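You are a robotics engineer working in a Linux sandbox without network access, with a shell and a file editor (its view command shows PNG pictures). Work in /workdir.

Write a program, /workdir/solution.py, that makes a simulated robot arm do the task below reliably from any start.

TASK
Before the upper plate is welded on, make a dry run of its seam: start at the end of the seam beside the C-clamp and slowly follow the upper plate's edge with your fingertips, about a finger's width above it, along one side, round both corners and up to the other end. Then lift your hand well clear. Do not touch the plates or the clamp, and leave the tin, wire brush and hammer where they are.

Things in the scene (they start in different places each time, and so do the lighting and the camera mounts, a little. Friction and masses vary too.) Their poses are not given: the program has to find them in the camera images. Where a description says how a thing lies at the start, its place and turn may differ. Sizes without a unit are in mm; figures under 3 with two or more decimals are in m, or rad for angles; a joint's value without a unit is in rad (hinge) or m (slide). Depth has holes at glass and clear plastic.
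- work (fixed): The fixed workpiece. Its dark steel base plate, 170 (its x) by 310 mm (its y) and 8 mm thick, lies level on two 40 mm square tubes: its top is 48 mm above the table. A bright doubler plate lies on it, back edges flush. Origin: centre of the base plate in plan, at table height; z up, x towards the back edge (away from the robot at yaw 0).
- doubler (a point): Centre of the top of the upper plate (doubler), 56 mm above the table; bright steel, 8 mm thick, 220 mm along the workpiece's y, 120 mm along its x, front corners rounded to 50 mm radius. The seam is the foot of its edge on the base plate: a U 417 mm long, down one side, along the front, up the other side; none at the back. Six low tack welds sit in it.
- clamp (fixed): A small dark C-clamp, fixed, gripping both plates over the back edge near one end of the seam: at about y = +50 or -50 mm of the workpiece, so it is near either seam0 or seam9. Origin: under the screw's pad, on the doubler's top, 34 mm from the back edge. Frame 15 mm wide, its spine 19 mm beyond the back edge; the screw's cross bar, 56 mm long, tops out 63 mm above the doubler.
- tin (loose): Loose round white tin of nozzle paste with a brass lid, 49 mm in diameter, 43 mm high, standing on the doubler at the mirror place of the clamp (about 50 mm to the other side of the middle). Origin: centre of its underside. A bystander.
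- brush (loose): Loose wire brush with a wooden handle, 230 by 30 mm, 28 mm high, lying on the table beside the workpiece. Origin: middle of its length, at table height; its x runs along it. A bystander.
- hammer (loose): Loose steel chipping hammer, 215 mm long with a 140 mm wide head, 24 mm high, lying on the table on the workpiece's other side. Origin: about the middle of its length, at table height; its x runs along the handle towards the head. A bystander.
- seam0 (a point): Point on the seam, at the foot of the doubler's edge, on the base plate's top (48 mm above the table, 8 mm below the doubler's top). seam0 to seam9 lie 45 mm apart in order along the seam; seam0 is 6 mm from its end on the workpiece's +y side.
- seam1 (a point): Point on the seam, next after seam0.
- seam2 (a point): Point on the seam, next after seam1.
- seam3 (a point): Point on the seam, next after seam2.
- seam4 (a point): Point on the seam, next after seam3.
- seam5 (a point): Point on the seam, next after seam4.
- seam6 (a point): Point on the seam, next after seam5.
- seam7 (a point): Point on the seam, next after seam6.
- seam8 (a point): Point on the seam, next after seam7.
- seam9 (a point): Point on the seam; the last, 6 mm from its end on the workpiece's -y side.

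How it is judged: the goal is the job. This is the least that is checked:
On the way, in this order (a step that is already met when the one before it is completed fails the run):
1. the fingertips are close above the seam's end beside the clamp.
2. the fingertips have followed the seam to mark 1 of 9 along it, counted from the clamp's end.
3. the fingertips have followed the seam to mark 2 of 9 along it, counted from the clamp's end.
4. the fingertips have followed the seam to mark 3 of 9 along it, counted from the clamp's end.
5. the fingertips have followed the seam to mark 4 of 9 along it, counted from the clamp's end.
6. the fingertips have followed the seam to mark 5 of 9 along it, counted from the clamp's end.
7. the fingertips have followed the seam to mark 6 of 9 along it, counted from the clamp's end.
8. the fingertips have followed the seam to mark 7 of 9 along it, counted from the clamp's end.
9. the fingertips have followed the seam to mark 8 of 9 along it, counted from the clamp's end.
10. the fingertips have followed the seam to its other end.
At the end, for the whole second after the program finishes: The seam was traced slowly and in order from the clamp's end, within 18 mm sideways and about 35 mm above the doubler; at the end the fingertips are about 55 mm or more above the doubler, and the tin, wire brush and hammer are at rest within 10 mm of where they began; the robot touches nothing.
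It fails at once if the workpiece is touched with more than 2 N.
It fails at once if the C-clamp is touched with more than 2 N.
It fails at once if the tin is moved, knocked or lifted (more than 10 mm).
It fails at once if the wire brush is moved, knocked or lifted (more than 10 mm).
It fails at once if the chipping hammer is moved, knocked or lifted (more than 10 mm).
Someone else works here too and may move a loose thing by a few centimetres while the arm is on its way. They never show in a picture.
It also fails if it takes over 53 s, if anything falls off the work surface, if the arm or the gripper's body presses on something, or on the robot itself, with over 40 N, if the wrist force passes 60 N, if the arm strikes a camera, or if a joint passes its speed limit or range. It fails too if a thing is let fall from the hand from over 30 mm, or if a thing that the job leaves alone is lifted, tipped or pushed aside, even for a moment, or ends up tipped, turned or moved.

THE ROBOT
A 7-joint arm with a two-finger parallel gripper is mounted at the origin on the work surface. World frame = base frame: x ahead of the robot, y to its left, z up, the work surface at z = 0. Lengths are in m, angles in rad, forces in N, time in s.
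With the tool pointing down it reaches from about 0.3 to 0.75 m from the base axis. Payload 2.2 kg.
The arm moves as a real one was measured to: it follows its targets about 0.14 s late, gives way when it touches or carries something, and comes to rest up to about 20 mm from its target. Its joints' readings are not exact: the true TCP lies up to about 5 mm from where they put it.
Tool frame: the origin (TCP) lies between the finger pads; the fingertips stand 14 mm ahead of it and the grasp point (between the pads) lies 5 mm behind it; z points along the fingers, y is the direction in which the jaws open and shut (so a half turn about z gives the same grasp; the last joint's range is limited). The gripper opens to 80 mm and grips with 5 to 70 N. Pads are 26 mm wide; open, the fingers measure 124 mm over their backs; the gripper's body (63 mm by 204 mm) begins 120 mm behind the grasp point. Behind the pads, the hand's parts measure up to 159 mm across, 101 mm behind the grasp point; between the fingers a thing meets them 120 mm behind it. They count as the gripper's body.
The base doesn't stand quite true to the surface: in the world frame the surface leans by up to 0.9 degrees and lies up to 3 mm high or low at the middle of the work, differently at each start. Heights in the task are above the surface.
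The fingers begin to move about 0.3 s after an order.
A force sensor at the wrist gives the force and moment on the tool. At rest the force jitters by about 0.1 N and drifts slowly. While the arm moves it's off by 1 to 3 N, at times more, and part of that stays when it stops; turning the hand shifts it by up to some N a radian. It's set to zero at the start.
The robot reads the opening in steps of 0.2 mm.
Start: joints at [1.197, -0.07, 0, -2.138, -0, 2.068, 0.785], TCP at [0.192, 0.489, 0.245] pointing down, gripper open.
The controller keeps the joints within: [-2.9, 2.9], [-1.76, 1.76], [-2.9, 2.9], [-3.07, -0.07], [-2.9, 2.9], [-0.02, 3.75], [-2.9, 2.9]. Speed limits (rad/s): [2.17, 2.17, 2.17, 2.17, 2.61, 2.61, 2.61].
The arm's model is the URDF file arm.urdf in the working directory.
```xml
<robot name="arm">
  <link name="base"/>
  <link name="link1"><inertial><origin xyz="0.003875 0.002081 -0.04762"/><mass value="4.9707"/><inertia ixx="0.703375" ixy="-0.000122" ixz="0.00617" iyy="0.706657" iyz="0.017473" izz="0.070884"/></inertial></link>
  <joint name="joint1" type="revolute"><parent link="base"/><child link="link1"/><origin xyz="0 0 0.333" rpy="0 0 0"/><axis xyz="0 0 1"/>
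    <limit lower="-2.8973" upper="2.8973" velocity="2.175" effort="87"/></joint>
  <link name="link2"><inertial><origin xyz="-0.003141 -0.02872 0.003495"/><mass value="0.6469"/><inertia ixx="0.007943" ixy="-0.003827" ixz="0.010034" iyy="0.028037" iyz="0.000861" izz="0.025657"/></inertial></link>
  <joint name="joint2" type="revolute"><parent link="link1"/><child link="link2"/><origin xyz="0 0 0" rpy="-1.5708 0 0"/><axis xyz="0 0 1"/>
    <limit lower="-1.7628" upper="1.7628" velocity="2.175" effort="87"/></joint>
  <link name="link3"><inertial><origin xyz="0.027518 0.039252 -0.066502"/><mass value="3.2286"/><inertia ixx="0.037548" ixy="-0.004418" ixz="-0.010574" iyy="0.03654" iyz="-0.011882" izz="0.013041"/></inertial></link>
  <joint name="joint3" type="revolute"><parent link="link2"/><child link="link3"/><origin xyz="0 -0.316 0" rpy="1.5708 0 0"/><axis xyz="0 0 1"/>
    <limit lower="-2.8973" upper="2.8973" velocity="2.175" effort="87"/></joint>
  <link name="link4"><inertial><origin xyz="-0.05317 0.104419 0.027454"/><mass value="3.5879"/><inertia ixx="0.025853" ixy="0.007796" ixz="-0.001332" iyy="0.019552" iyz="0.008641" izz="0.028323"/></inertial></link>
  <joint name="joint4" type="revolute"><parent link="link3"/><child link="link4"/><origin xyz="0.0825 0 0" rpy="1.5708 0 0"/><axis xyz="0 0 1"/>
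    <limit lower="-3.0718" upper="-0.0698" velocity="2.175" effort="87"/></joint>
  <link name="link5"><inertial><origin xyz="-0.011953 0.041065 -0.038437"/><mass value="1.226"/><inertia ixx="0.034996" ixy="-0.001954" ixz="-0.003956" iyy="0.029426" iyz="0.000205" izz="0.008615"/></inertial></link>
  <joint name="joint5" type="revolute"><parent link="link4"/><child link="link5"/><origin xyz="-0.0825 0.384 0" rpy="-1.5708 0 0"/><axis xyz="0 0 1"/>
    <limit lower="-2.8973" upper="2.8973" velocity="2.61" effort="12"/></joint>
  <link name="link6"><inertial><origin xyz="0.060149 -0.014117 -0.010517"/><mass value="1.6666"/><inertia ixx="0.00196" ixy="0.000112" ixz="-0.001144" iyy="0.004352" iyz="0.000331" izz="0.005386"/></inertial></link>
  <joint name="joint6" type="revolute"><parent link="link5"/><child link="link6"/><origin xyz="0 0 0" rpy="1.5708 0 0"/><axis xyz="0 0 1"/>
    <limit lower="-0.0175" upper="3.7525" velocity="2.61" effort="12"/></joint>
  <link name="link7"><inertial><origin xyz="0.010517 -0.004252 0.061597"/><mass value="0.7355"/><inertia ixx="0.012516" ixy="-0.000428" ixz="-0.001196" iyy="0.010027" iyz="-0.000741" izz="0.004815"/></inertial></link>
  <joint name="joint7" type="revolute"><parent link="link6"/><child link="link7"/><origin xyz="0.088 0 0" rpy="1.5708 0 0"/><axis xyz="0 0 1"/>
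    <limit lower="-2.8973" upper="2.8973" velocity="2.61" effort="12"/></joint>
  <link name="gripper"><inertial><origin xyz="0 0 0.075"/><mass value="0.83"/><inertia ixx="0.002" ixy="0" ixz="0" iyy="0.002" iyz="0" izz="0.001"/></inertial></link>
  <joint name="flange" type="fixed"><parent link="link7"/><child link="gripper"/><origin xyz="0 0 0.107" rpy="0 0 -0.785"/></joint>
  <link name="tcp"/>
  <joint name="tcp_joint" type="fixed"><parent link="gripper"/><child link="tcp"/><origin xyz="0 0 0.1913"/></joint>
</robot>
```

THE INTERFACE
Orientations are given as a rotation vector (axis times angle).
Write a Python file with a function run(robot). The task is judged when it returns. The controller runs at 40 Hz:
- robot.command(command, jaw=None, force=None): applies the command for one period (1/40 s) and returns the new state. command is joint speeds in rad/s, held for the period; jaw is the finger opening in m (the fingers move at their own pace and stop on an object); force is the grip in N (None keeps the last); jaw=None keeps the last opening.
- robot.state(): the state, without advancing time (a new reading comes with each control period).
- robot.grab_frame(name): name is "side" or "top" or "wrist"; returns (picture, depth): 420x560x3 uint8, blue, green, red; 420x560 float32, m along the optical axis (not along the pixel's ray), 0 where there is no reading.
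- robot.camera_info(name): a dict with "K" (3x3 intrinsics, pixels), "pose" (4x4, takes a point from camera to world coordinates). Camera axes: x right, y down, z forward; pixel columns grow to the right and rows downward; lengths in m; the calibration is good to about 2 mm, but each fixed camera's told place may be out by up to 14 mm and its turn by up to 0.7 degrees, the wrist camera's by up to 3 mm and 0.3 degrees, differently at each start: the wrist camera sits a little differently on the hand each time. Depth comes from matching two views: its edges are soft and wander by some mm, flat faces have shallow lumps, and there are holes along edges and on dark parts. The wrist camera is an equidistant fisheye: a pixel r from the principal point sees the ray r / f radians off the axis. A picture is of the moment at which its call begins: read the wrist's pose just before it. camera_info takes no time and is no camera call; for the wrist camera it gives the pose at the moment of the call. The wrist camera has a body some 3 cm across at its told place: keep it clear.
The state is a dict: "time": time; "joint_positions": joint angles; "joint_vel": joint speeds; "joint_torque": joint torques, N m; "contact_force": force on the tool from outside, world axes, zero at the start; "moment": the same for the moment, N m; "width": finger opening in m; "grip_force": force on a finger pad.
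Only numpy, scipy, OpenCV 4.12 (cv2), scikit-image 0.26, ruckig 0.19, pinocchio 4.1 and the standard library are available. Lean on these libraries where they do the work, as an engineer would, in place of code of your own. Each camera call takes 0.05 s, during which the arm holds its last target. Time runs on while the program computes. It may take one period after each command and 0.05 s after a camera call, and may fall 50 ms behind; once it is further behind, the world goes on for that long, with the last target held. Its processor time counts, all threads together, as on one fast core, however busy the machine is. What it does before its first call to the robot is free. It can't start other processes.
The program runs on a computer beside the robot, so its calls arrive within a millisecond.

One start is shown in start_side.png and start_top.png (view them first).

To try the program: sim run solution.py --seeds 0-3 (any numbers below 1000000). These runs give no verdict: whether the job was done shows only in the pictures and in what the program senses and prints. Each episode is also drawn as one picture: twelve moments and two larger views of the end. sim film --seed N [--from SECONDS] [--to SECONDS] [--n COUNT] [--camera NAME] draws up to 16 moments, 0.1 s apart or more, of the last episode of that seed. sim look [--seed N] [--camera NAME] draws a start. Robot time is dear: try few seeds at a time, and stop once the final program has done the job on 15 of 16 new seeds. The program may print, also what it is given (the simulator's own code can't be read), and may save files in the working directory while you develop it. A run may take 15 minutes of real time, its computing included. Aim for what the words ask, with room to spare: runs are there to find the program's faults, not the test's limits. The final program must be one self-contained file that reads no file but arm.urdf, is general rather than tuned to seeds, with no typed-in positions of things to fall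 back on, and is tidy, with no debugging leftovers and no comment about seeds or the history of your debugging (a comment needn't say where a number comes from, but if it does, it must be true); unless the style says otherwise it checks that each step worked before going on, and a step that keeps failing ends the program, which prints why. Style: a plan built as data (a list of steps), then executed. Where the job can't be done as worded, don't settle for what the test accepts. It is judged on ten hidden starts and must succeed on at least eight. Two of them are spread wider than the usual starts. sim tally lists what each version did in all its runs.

View /workdir/start_side.png

View /workdir/start_top.png

```bash
cd /workdir; ls -la; sim --help; cat arm.urdf | head -5; nproc; python -c "import matplotlib"
```

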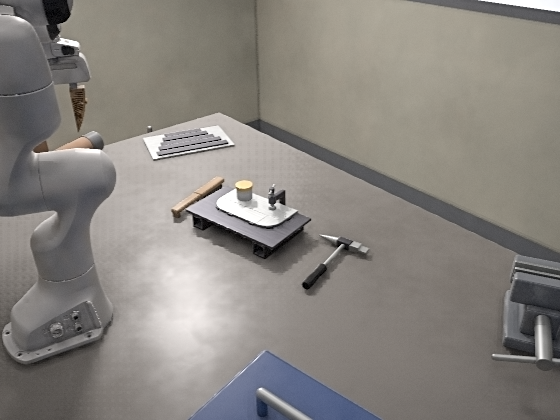

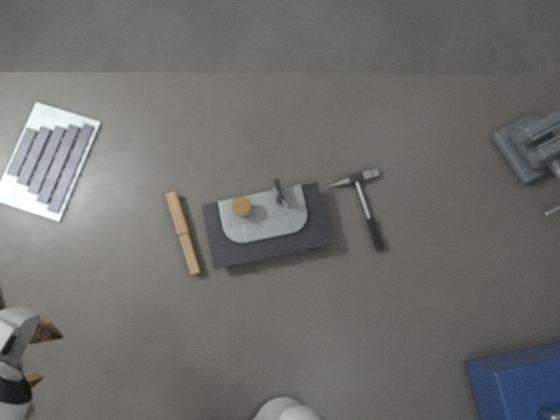

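```text
total 576
drwxr-xr-x  3 agent agent   4096 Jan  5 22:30 .
drwxr-xr-x 23 root  root    4096 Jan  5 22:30 ..
-rw-r--r--  1 agent agent   3568 Jan  1  1970 arm.urdf
drwxr-xr-x  2 agent agent   4096 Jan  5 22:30 pics
-rw-r--r--  1 agent agent 287323 Jan  1  1970 start_side.png
-rw-r--r--  1 agent agent 282097 Jan  1  1970 start_top.png
usage: sim [-h] {run,look,film,tally} ...

positional arguments:
  {run,look,film,tally}

options:
  -h, --help            show this help message and exit
<robot name="arm">
  <link name="base"/>
  <link name="link1"><inertial><origin xyz="0.003875 0.002081 -0.04762"/><mass value="4.9707"/><inertia ixx="0.703375" ixy="-0.000122" ixz="0.00617" iyy="0.706657" iyz="0.017473" izz="0.070884"/></inertial></link>
  <joint name="joint1" type="revolute"><parent link="base"/><child link="link1"/><origin xyz="0 0 0.333" rpy="0 0 0"/><axis xyz="0 0 1"/>
    <limit lower="-2.8973" upper="2.8973" velocity="2.175" effort="87"/></joint>
4
Traceback (most recent call last):
  File "<string>", line 1, in <module>
    import matplotlib
ModuleNotFoundError: No module named 'matplotlib'
```

```bash
cd /workdir; for c in run look film tally; do sim $c --help; done; sim look --seed 1 --camera wrist; sim look --seed 1; ls pics
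```

```text
usage: sim run [-h] [--seeds SEEDS] [--film] program

positional arguments:
  program

options:
  -h, --help     show this help message and exit
  --seeds SEEDS
  --film
usage: sim look [-h] [--seed SEED] [--camera CAMERA]

options:
  -h, --help       show this help message and exit
  --seed SEED
  --camera CAMERA
usage: sim film [-h] [--seed SEED] [--from START] [--to STOP] [--n N]
                [--camera CAMERA]

options:
  -h, --help       show this help message and exit
  --seed SEED
  --from START
  --to STOP
  --n N
  --camera CAMERA
usage: sim tally [-h] [program]

positional arguments:
  program

options:
  -h, --help  show this help message and exit
picture: /workdir/pics/look_1.png
picture: /workdir/pics/look_2.png
look_1.png
look_2.png
```

View /workdir/pics/look_1.png

View /workdir/pics/look_2.png

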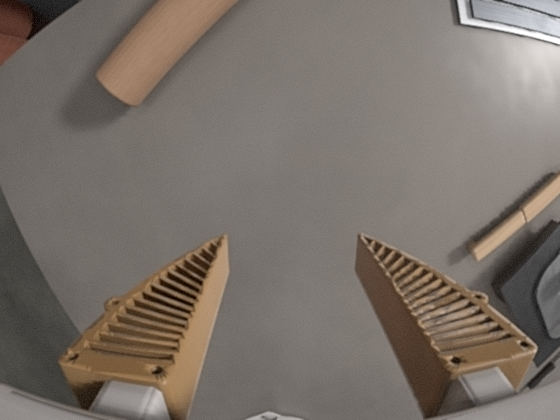

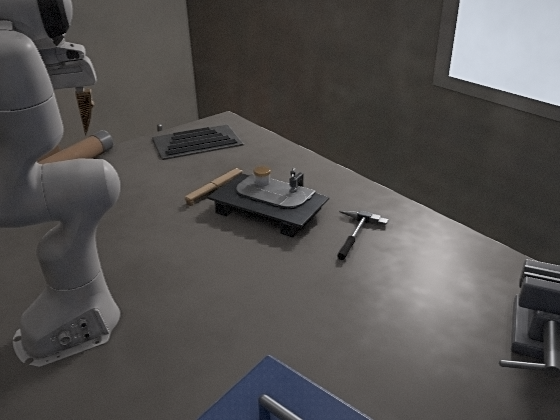

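```bash
cd /workdir; mkdir -p dev; cat > dev/probe0.py <<'E'
import numpy as np, pickle, time, pinocchio as pin
def run(robot):
    d={}
    for n in ("top","side","wrist"):
        i=robot.camera_info(n); d[n]=(i,)+tuple(robot.grab_frame(n))
        i=robot.camera_info(n); d[n+"2"]=(i,)+tuple(robot.grab_frame(n))
        print(n,i)
    s=robot.state(); print(s)
    m=pin.buildModelFromUrdf("arm.urdf"); D=m.createData()
    pin.framesForwardKinematics(m,D,np.array(s["joint_positions"]))
    T=D.oMf[m.getFrameId("tcp")].homogeneous
    print(T.round(4)); print((np.linalg.inv(T)@np.array(d["wrist"][0]["pose"])).round(4))
    pickle.dump(d,open("dev/start.pkl","wb"))
E
sim run dev/probe0.py --seeds 1
```

```text
seed 1: ran (1.6 s)
  peaks (forces smoothed over 0.04 s; joint_speed as a share of its limit): {'wrist_N': 0.02, 'joint_speed': 0.0}
  printed:
    top {'K': array([[441.42120395,   0.        , 272.41791148],
           [  0.        , 441.42120395, 206.61664161],
           [  0.        ,   0.        ,   1.        ]]), 'pose': array([[-0.04081745, -0.98024236,  0.19354289,  0.33083804],
           [-0.9990789 ,  0.04260752,  0.00509365,  0.02372266],
           [-0.0132394 , -0.19315671, -0.98107859,  1.20344103],
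           [ 0.        ,  0.        ,  0.        ,  1.        ]])}
    side {'K': array([[529.19813945,   0.        , 278.78922923],
           [  0.        , 529.19813945, 204.52463034],
           [  0.        ,   0.        ,   1.        ]]), 'pose': array([[ 0.77781045, -0.35486963,  0.51872772, -0.18492926],
           [-0.62758649, -0.39408072,  0.67144291, -0.95857253],
           [-0.03385411, -0.84780182, -0.52923149,  0.81891679],
           [ 0.        ,  0.        ,  0.        ,  1.        ]])}
    wrist {'K': array([[325.1922621 ,   0.        , 275.73548636],
           [  0.        , 325.1922621 , 206.75057126],
           [  0.        ,   0.        ,   1.        ]]), 'pose': array([[ 9.31019812e-01, -3.51591642e-01, -9.79051945e-02,
             2.09693472e-01],
           [-3.64968352e-01, -8.97233119e-01, -2.48537385e-01,
             5.67849717e-01],
           [-4.60115700e-04,  2.67125527e-01, -9.63661632e-01,
             4.16369461e-01],
           [ 0.00000000e+00,  0.00000000e+00,  0.00000000e+00,
             1.00000000e+00]])}
    {'time': 0.3, 'joint_positions': array([ 1.19699904e+00, -7.02590515e-02,  1.90835724e-07, -2.13915742e+00,
           -2.55860612e-06,  2.06779392e+00,  7.85002525e-01]), 'joint_vel': array([-0.00133008,  0.00060437,  0.00041429,  0.00070078,  0.00111079,
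            0.00236699, -0.001448  ]), 'joint_torque': array([ -0.32891538, -27.73739786,  -0.3983924 ,  22.86350112,
             0.548781  ,   2.45809083,  -0.07124177]), 'contact_force': array([-0.17714546, -0.15455113,  0.00506442]), 'moment': array([-0.00195006, -0.00627791,  0.00764824]), 'grip_force': 0.0, 'width': 0.080472}
    [[ 3.652e-01  9.309e-01 -4.000e-04  1.915e-01]
     [ 9.309e-01 -3.652e-01 -1.000e-03  4.883e-01]
     [-1.100e-03 -0.000e+00 -1.000e+00  2.446e-01]
     [ 0.000e+00  0.000e+00  0.000e+00  1.000e+00]]
    [[ 2.000e-04 -9.640e-01 -2.661e-01  8.050e-02]
     [ 1.000e+00  3.000e-04 -4.000e-04 -1.210e-02]
     [ 5.000e-04 -2.661e-01  9.640e-01 -1.718e-01]
     [ 0.000e+00  0.000e+00  0.000e+00  1.000e+00]]
1 run
```

```bash
cd /workdir; cat > dev/v0.py <<'E'
import pickle,numpy as np,cv2
d=pickle.load(open("dev/start.pkl","rb"))
def cloud(i,dep,fish):
    K=i["K"];v,u=np.mgrid[:420,:560]
    x=(u-K[0,2])/K[0,0];y=(v-K[1,2])/K[1,1]
    if fish:
        r=np.hypot(x,y)+1e-9;s=np.tan(r)/r;x=x*s;y=y*s
    P=np.dstack([x*dep,y*dep,dep]);T=i["pose"]
    return P@T[:3,:3].T+T[:3,3]
rows=[]
for n in ("top","side","wrist"):
    i,im,dep=d[n];P=cloud(i,dep,n=="wrist")
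    c=cv2.applyColorMap(np.clip((P[...,2]+.02)/.14*255,0,255).astype(np.uint8),cv2.COLORMAP_TURBO);c[dep==0]=0
    rows.append(np.hstack([im,c]))
    e=d[n+"2"][2];k=(e>0)&(dep>0);print(n,np.median(abs(e-dep)[k]))
cv2.imwrite("dev/a.png",np.vstack(rows))
E
python dev/v0.py
```

View /workdir/dev/a.png

```text
top 0.002728343
side 0.003445685
wrist 0.00080052763
```

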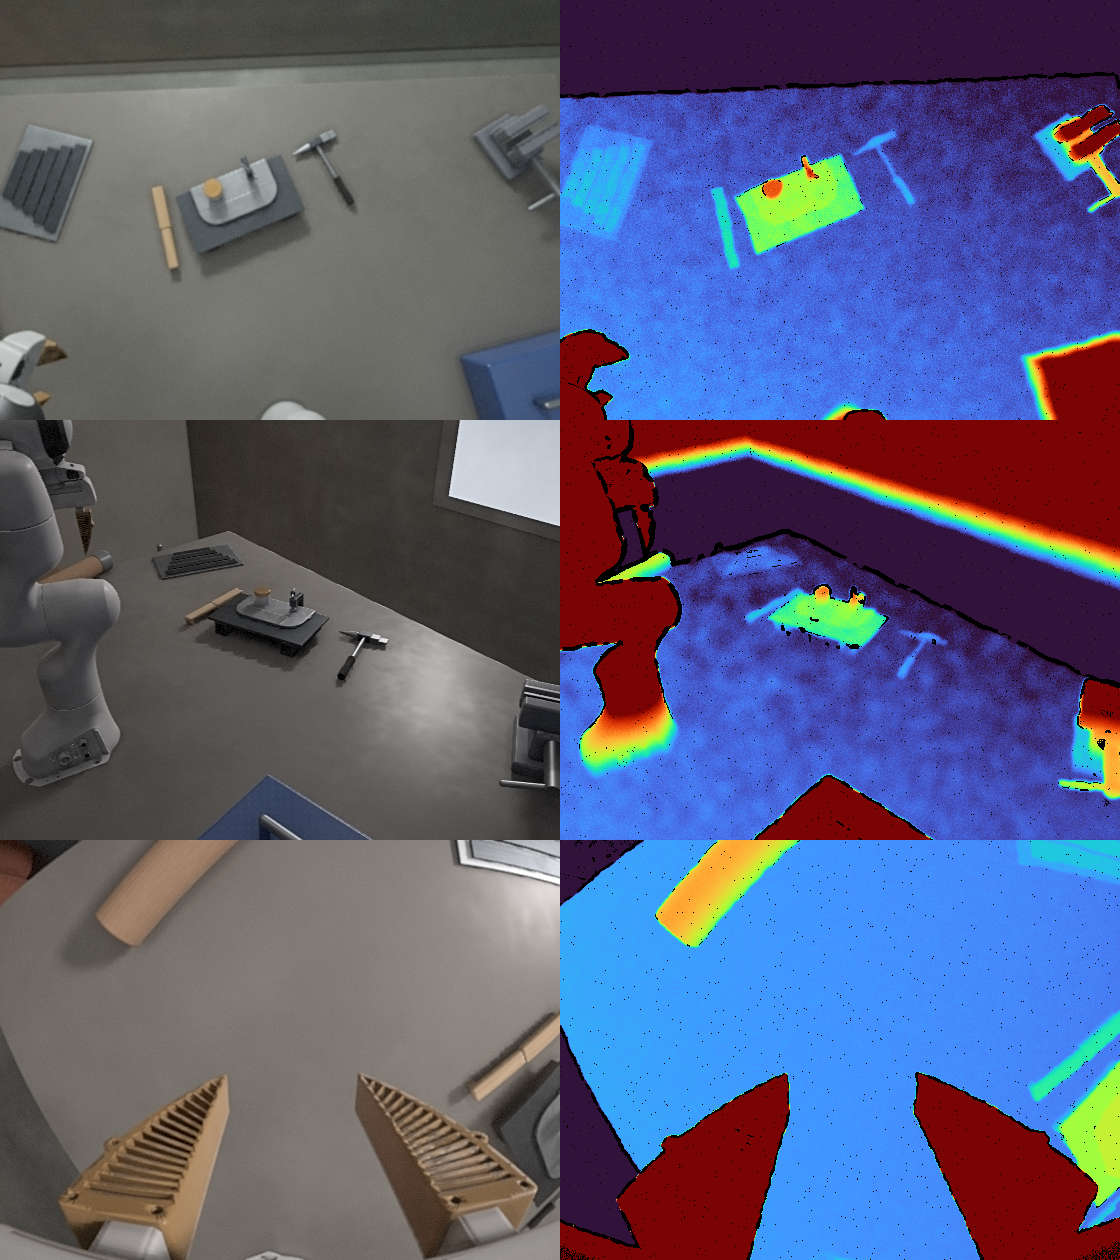

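```bash
cd /workdir; cat > dev/core.py <<'E'
import cv2
import numpy as np
import pinocchio as pin
from scipy import ndimage
from scipy.optimize import least_squares
from scipy.spatial.transform import Rotation

DT = 1 / 40
LAG = 0.14
TIP_AHEAD = 0.014
GAIN = 3.0
BASE_SIZE = np.array([0.170, 0.310])

class StepFailed(Exception):
    pass

def transform(T, p):
    return p @ T[:3, :3].T + T[:3, 3]

def frame(position, rotvec):
    T = np.eye(4)
    T[:3, :3] = Rotation.from_rotvec(rotvec).as_matrix()
    T[:3, 3] = position
    return T

def to_cloud(info, depth, fisheye, stride=1):
    K = info["K"]
    v, u = np.nonzero(depth[::stride, ::stride] > 0)
    v, u = v * stride, u * stride
    x, y = (u - K[0, 2]) / K[0, 0], (v - K[1, 2]) / K[1, 1]
    if fisheye:
        a = np.maximum(np.hypot(x, y), 1e-9)
        x, y = x * np.tan(a) / a, y * np.tan(a) / a
    return transform(info["pose"], np.column_stack([x, y, np.ones_like(x)]) * depth[v, u, None])

def coarse(p):
    r = np.hypot(p[:, 0], p[:, 1])
    p = p[(r > 0.2) & (r < 0.95) & (p[:, 2] > -0.05)]
    A = np.column_stack([p[:, :2], np.ones(len(p))])
    h = p[:, 2]
    for band in (0.035, 0.015, 0.008):
        k = np.abs(h) < band
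        c = np.linalg.lstsq(A[k][::7], p[k, 2][::7], rcond=None)[0]
        h = p[:, 2] - A @ c
    k = (h > 0.037) & (h < 0.13)
    p, h = p[k], h[k]
    cell = ((p[:, :2] + 1) / 0.005).astype(int)
    g = np.zeros((400, 400), bool); g[tuple(cell.T)] = True
    g = ndimage.binary_opening(ndimage.binary_closing(g, np.ones((3, 3))), np.ones((3, 3)))
    L, n = ndimage.label(g); L = L[tuple(cell.T)]
    for i in range(1, n + 1):
        k = L == i
        if k.sum() < 500: continue
        ce, size, ang = cv2.minAreaRect(p[k & (h < 0.065), :2].astype(np.float32))
        if np.abs(np.sort(size) - BASE_SIZE).max() > 0.035: continue
        yaw = np.radians(ang) + (np.pi / 2 if size[0] > size[1] else 0)
        if (p[k & (h > .08), :2].mean(0) - ce) @ [np.cos(yaw), np.sin(yaw)] < 0: yaw += np.pi
        print(ce, size, yaw, c)
        return frame([*ce, c @ [*ce, 1] + 0.056], [0, 0, yaw])

class Arm:
    def __init__(s, robot):
        s.m = pin.buildModelFromUrdf("arm.urdf"); s.d = s.m.createData(); s.f = s.m.getFrameId("tcp")
        s.r = robot; s.st = robot.state(); s.ref = s.q.copy(); s.hist = [s.ref] * 6; s.log = []
    @property
    def q(s): return np.array(s.st["joint_positions"])
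    def fk(s, q):
        pin.framesForwardKinematics(s.m, s.d, q)
        return s.d.oMf[s.f].homogeneous @ frame([0, 0, TIP_AHEAD], [0, 0, 0])
    def ik(s, T, q):
        G = pin.SE3(T @ frame([0, 0, -TIP_AHEAD], [0, 0, 0])); q = q.copy()
        for _ in range(100):
            pin.framesForwardKinematics(s.m, s.d, q)
            e = pin.log6(s.d.oMf[s.f].actInv(G)).vector
            if np.linalg.norm(e) < 1e-6: break
            J = pin.computeFrameJacobian(s.m, s.d, q, s.f, pin.LOCAL); J[:, 2] = 0
            dq = J.T @ np.linalg.solve(J @ J.T + 1e-6 * np.eye(6), e)
            q += dq * min(1, .3 / np.abs(dq).max())
        return q
    def step(s, q, jaw=None):
        v = (q - s.ref) / DT + GAIN * (s.hist[-6] - s.q)
        s.ref = q; s.hist.append(q)
        s.st = s.r.command(v, jaw=jaw)
        s.log.append((s.st["time"], q, s.q, v, s.fk(q), s.fk(s.q), s.st["contact_force"], s.st["width"]))
    def move(s, T, dur):
        a = s.ref; b = s.ik(T, a)
        for t in np.linspace(0, 1, int(dur / DT))[1:]:
            s.step(a + (b - a) * t**3 * (10 - 15 * t + 6 * t * t), 0.0)
    def line(s, T, dur):
        a = s.fk(s.ref)[:3, 3]; G = T.copy()
        for t in np.linspace(0, 1, int(dur / DT))[1:]:
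            G[:3, 3] = a + (T[:3, 3] - a) * t
            s.step(s.ik(G, s.ref))
    def hold(s, dur):
        for _ in range(int(dur / DT)): s.step(s.ref)
E
cat dev/core.py > dev/probe1.py; cat >> dev/probe1.py <<'E'
import pickle
def run(robot):
    a=Arm(robot); fr=[]
    def g(n):
        i=robot.camera_info(n); fr.append((n,i,*robot.grab_frame(n),a.fk(a.q))); return fr[-1]
    f=g("top"); W=coarse(to_cloud(f[1],f[3],False))
    P=lambda *p: W@frame(p,[np.pi,0,0])
    a.move(P(-.06,0,.12),3.5); a.hold(1.5); g("wrist"); g("wrist")
    a.move(P(.079,.11,.10),2); a.hold(1); g("wrist")
    a.line(P(.015,.11,.10),3.2);a.line(P(-.035,.06,.10),3.5);a.line(P(-.035,-.03,.10),4.5); g("wrist"); g("side"); a.hold(.5)
    pickle.dump((W,fr,a.log),open("dev/p1_%d.pkl"%(W[0,3]*1000),"wb"))
E
sim run dev/probe1.py --seeds 1-2; ls dev
```

```text
seed 1: ran (21.17 s)
  peaks (forces smoothed over 0.04 s; joint_speed as a share of its limit): {'wrist_N': 0.73, 'joint_speed': 0.26}
  printed:
    (0.5840526819229126, 0.12169630080461502) (0.18452361226081848, 0.31047114729881287) 0.3498207566993625 [-0.01601092  0.0096804   0.00190092]
seed 2: ran (21.17 s)
  peaks (forces smoothed over 0.04 s; joint_speed as a share of its limit): {'wrist_N': 0.74, 'joint_speed': 0.32}
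  printed:
    (0.5771605968475342, -0.06862236559391022) (0.3129172921180725, 0.20429447293281555) 5.947784935282244 [0.0071181  0.0131177  0.00573386]
seed 1 drawn, picture: /workdir/pics/film_3_1.png
seed 2 drawn, picture: /workdir/pics/film_3_2.png
2 run
a.png
core.py
p1_577.pkl
p1_584.pkl
probe0.py
probe1.py
start.pkl
v0.py
```

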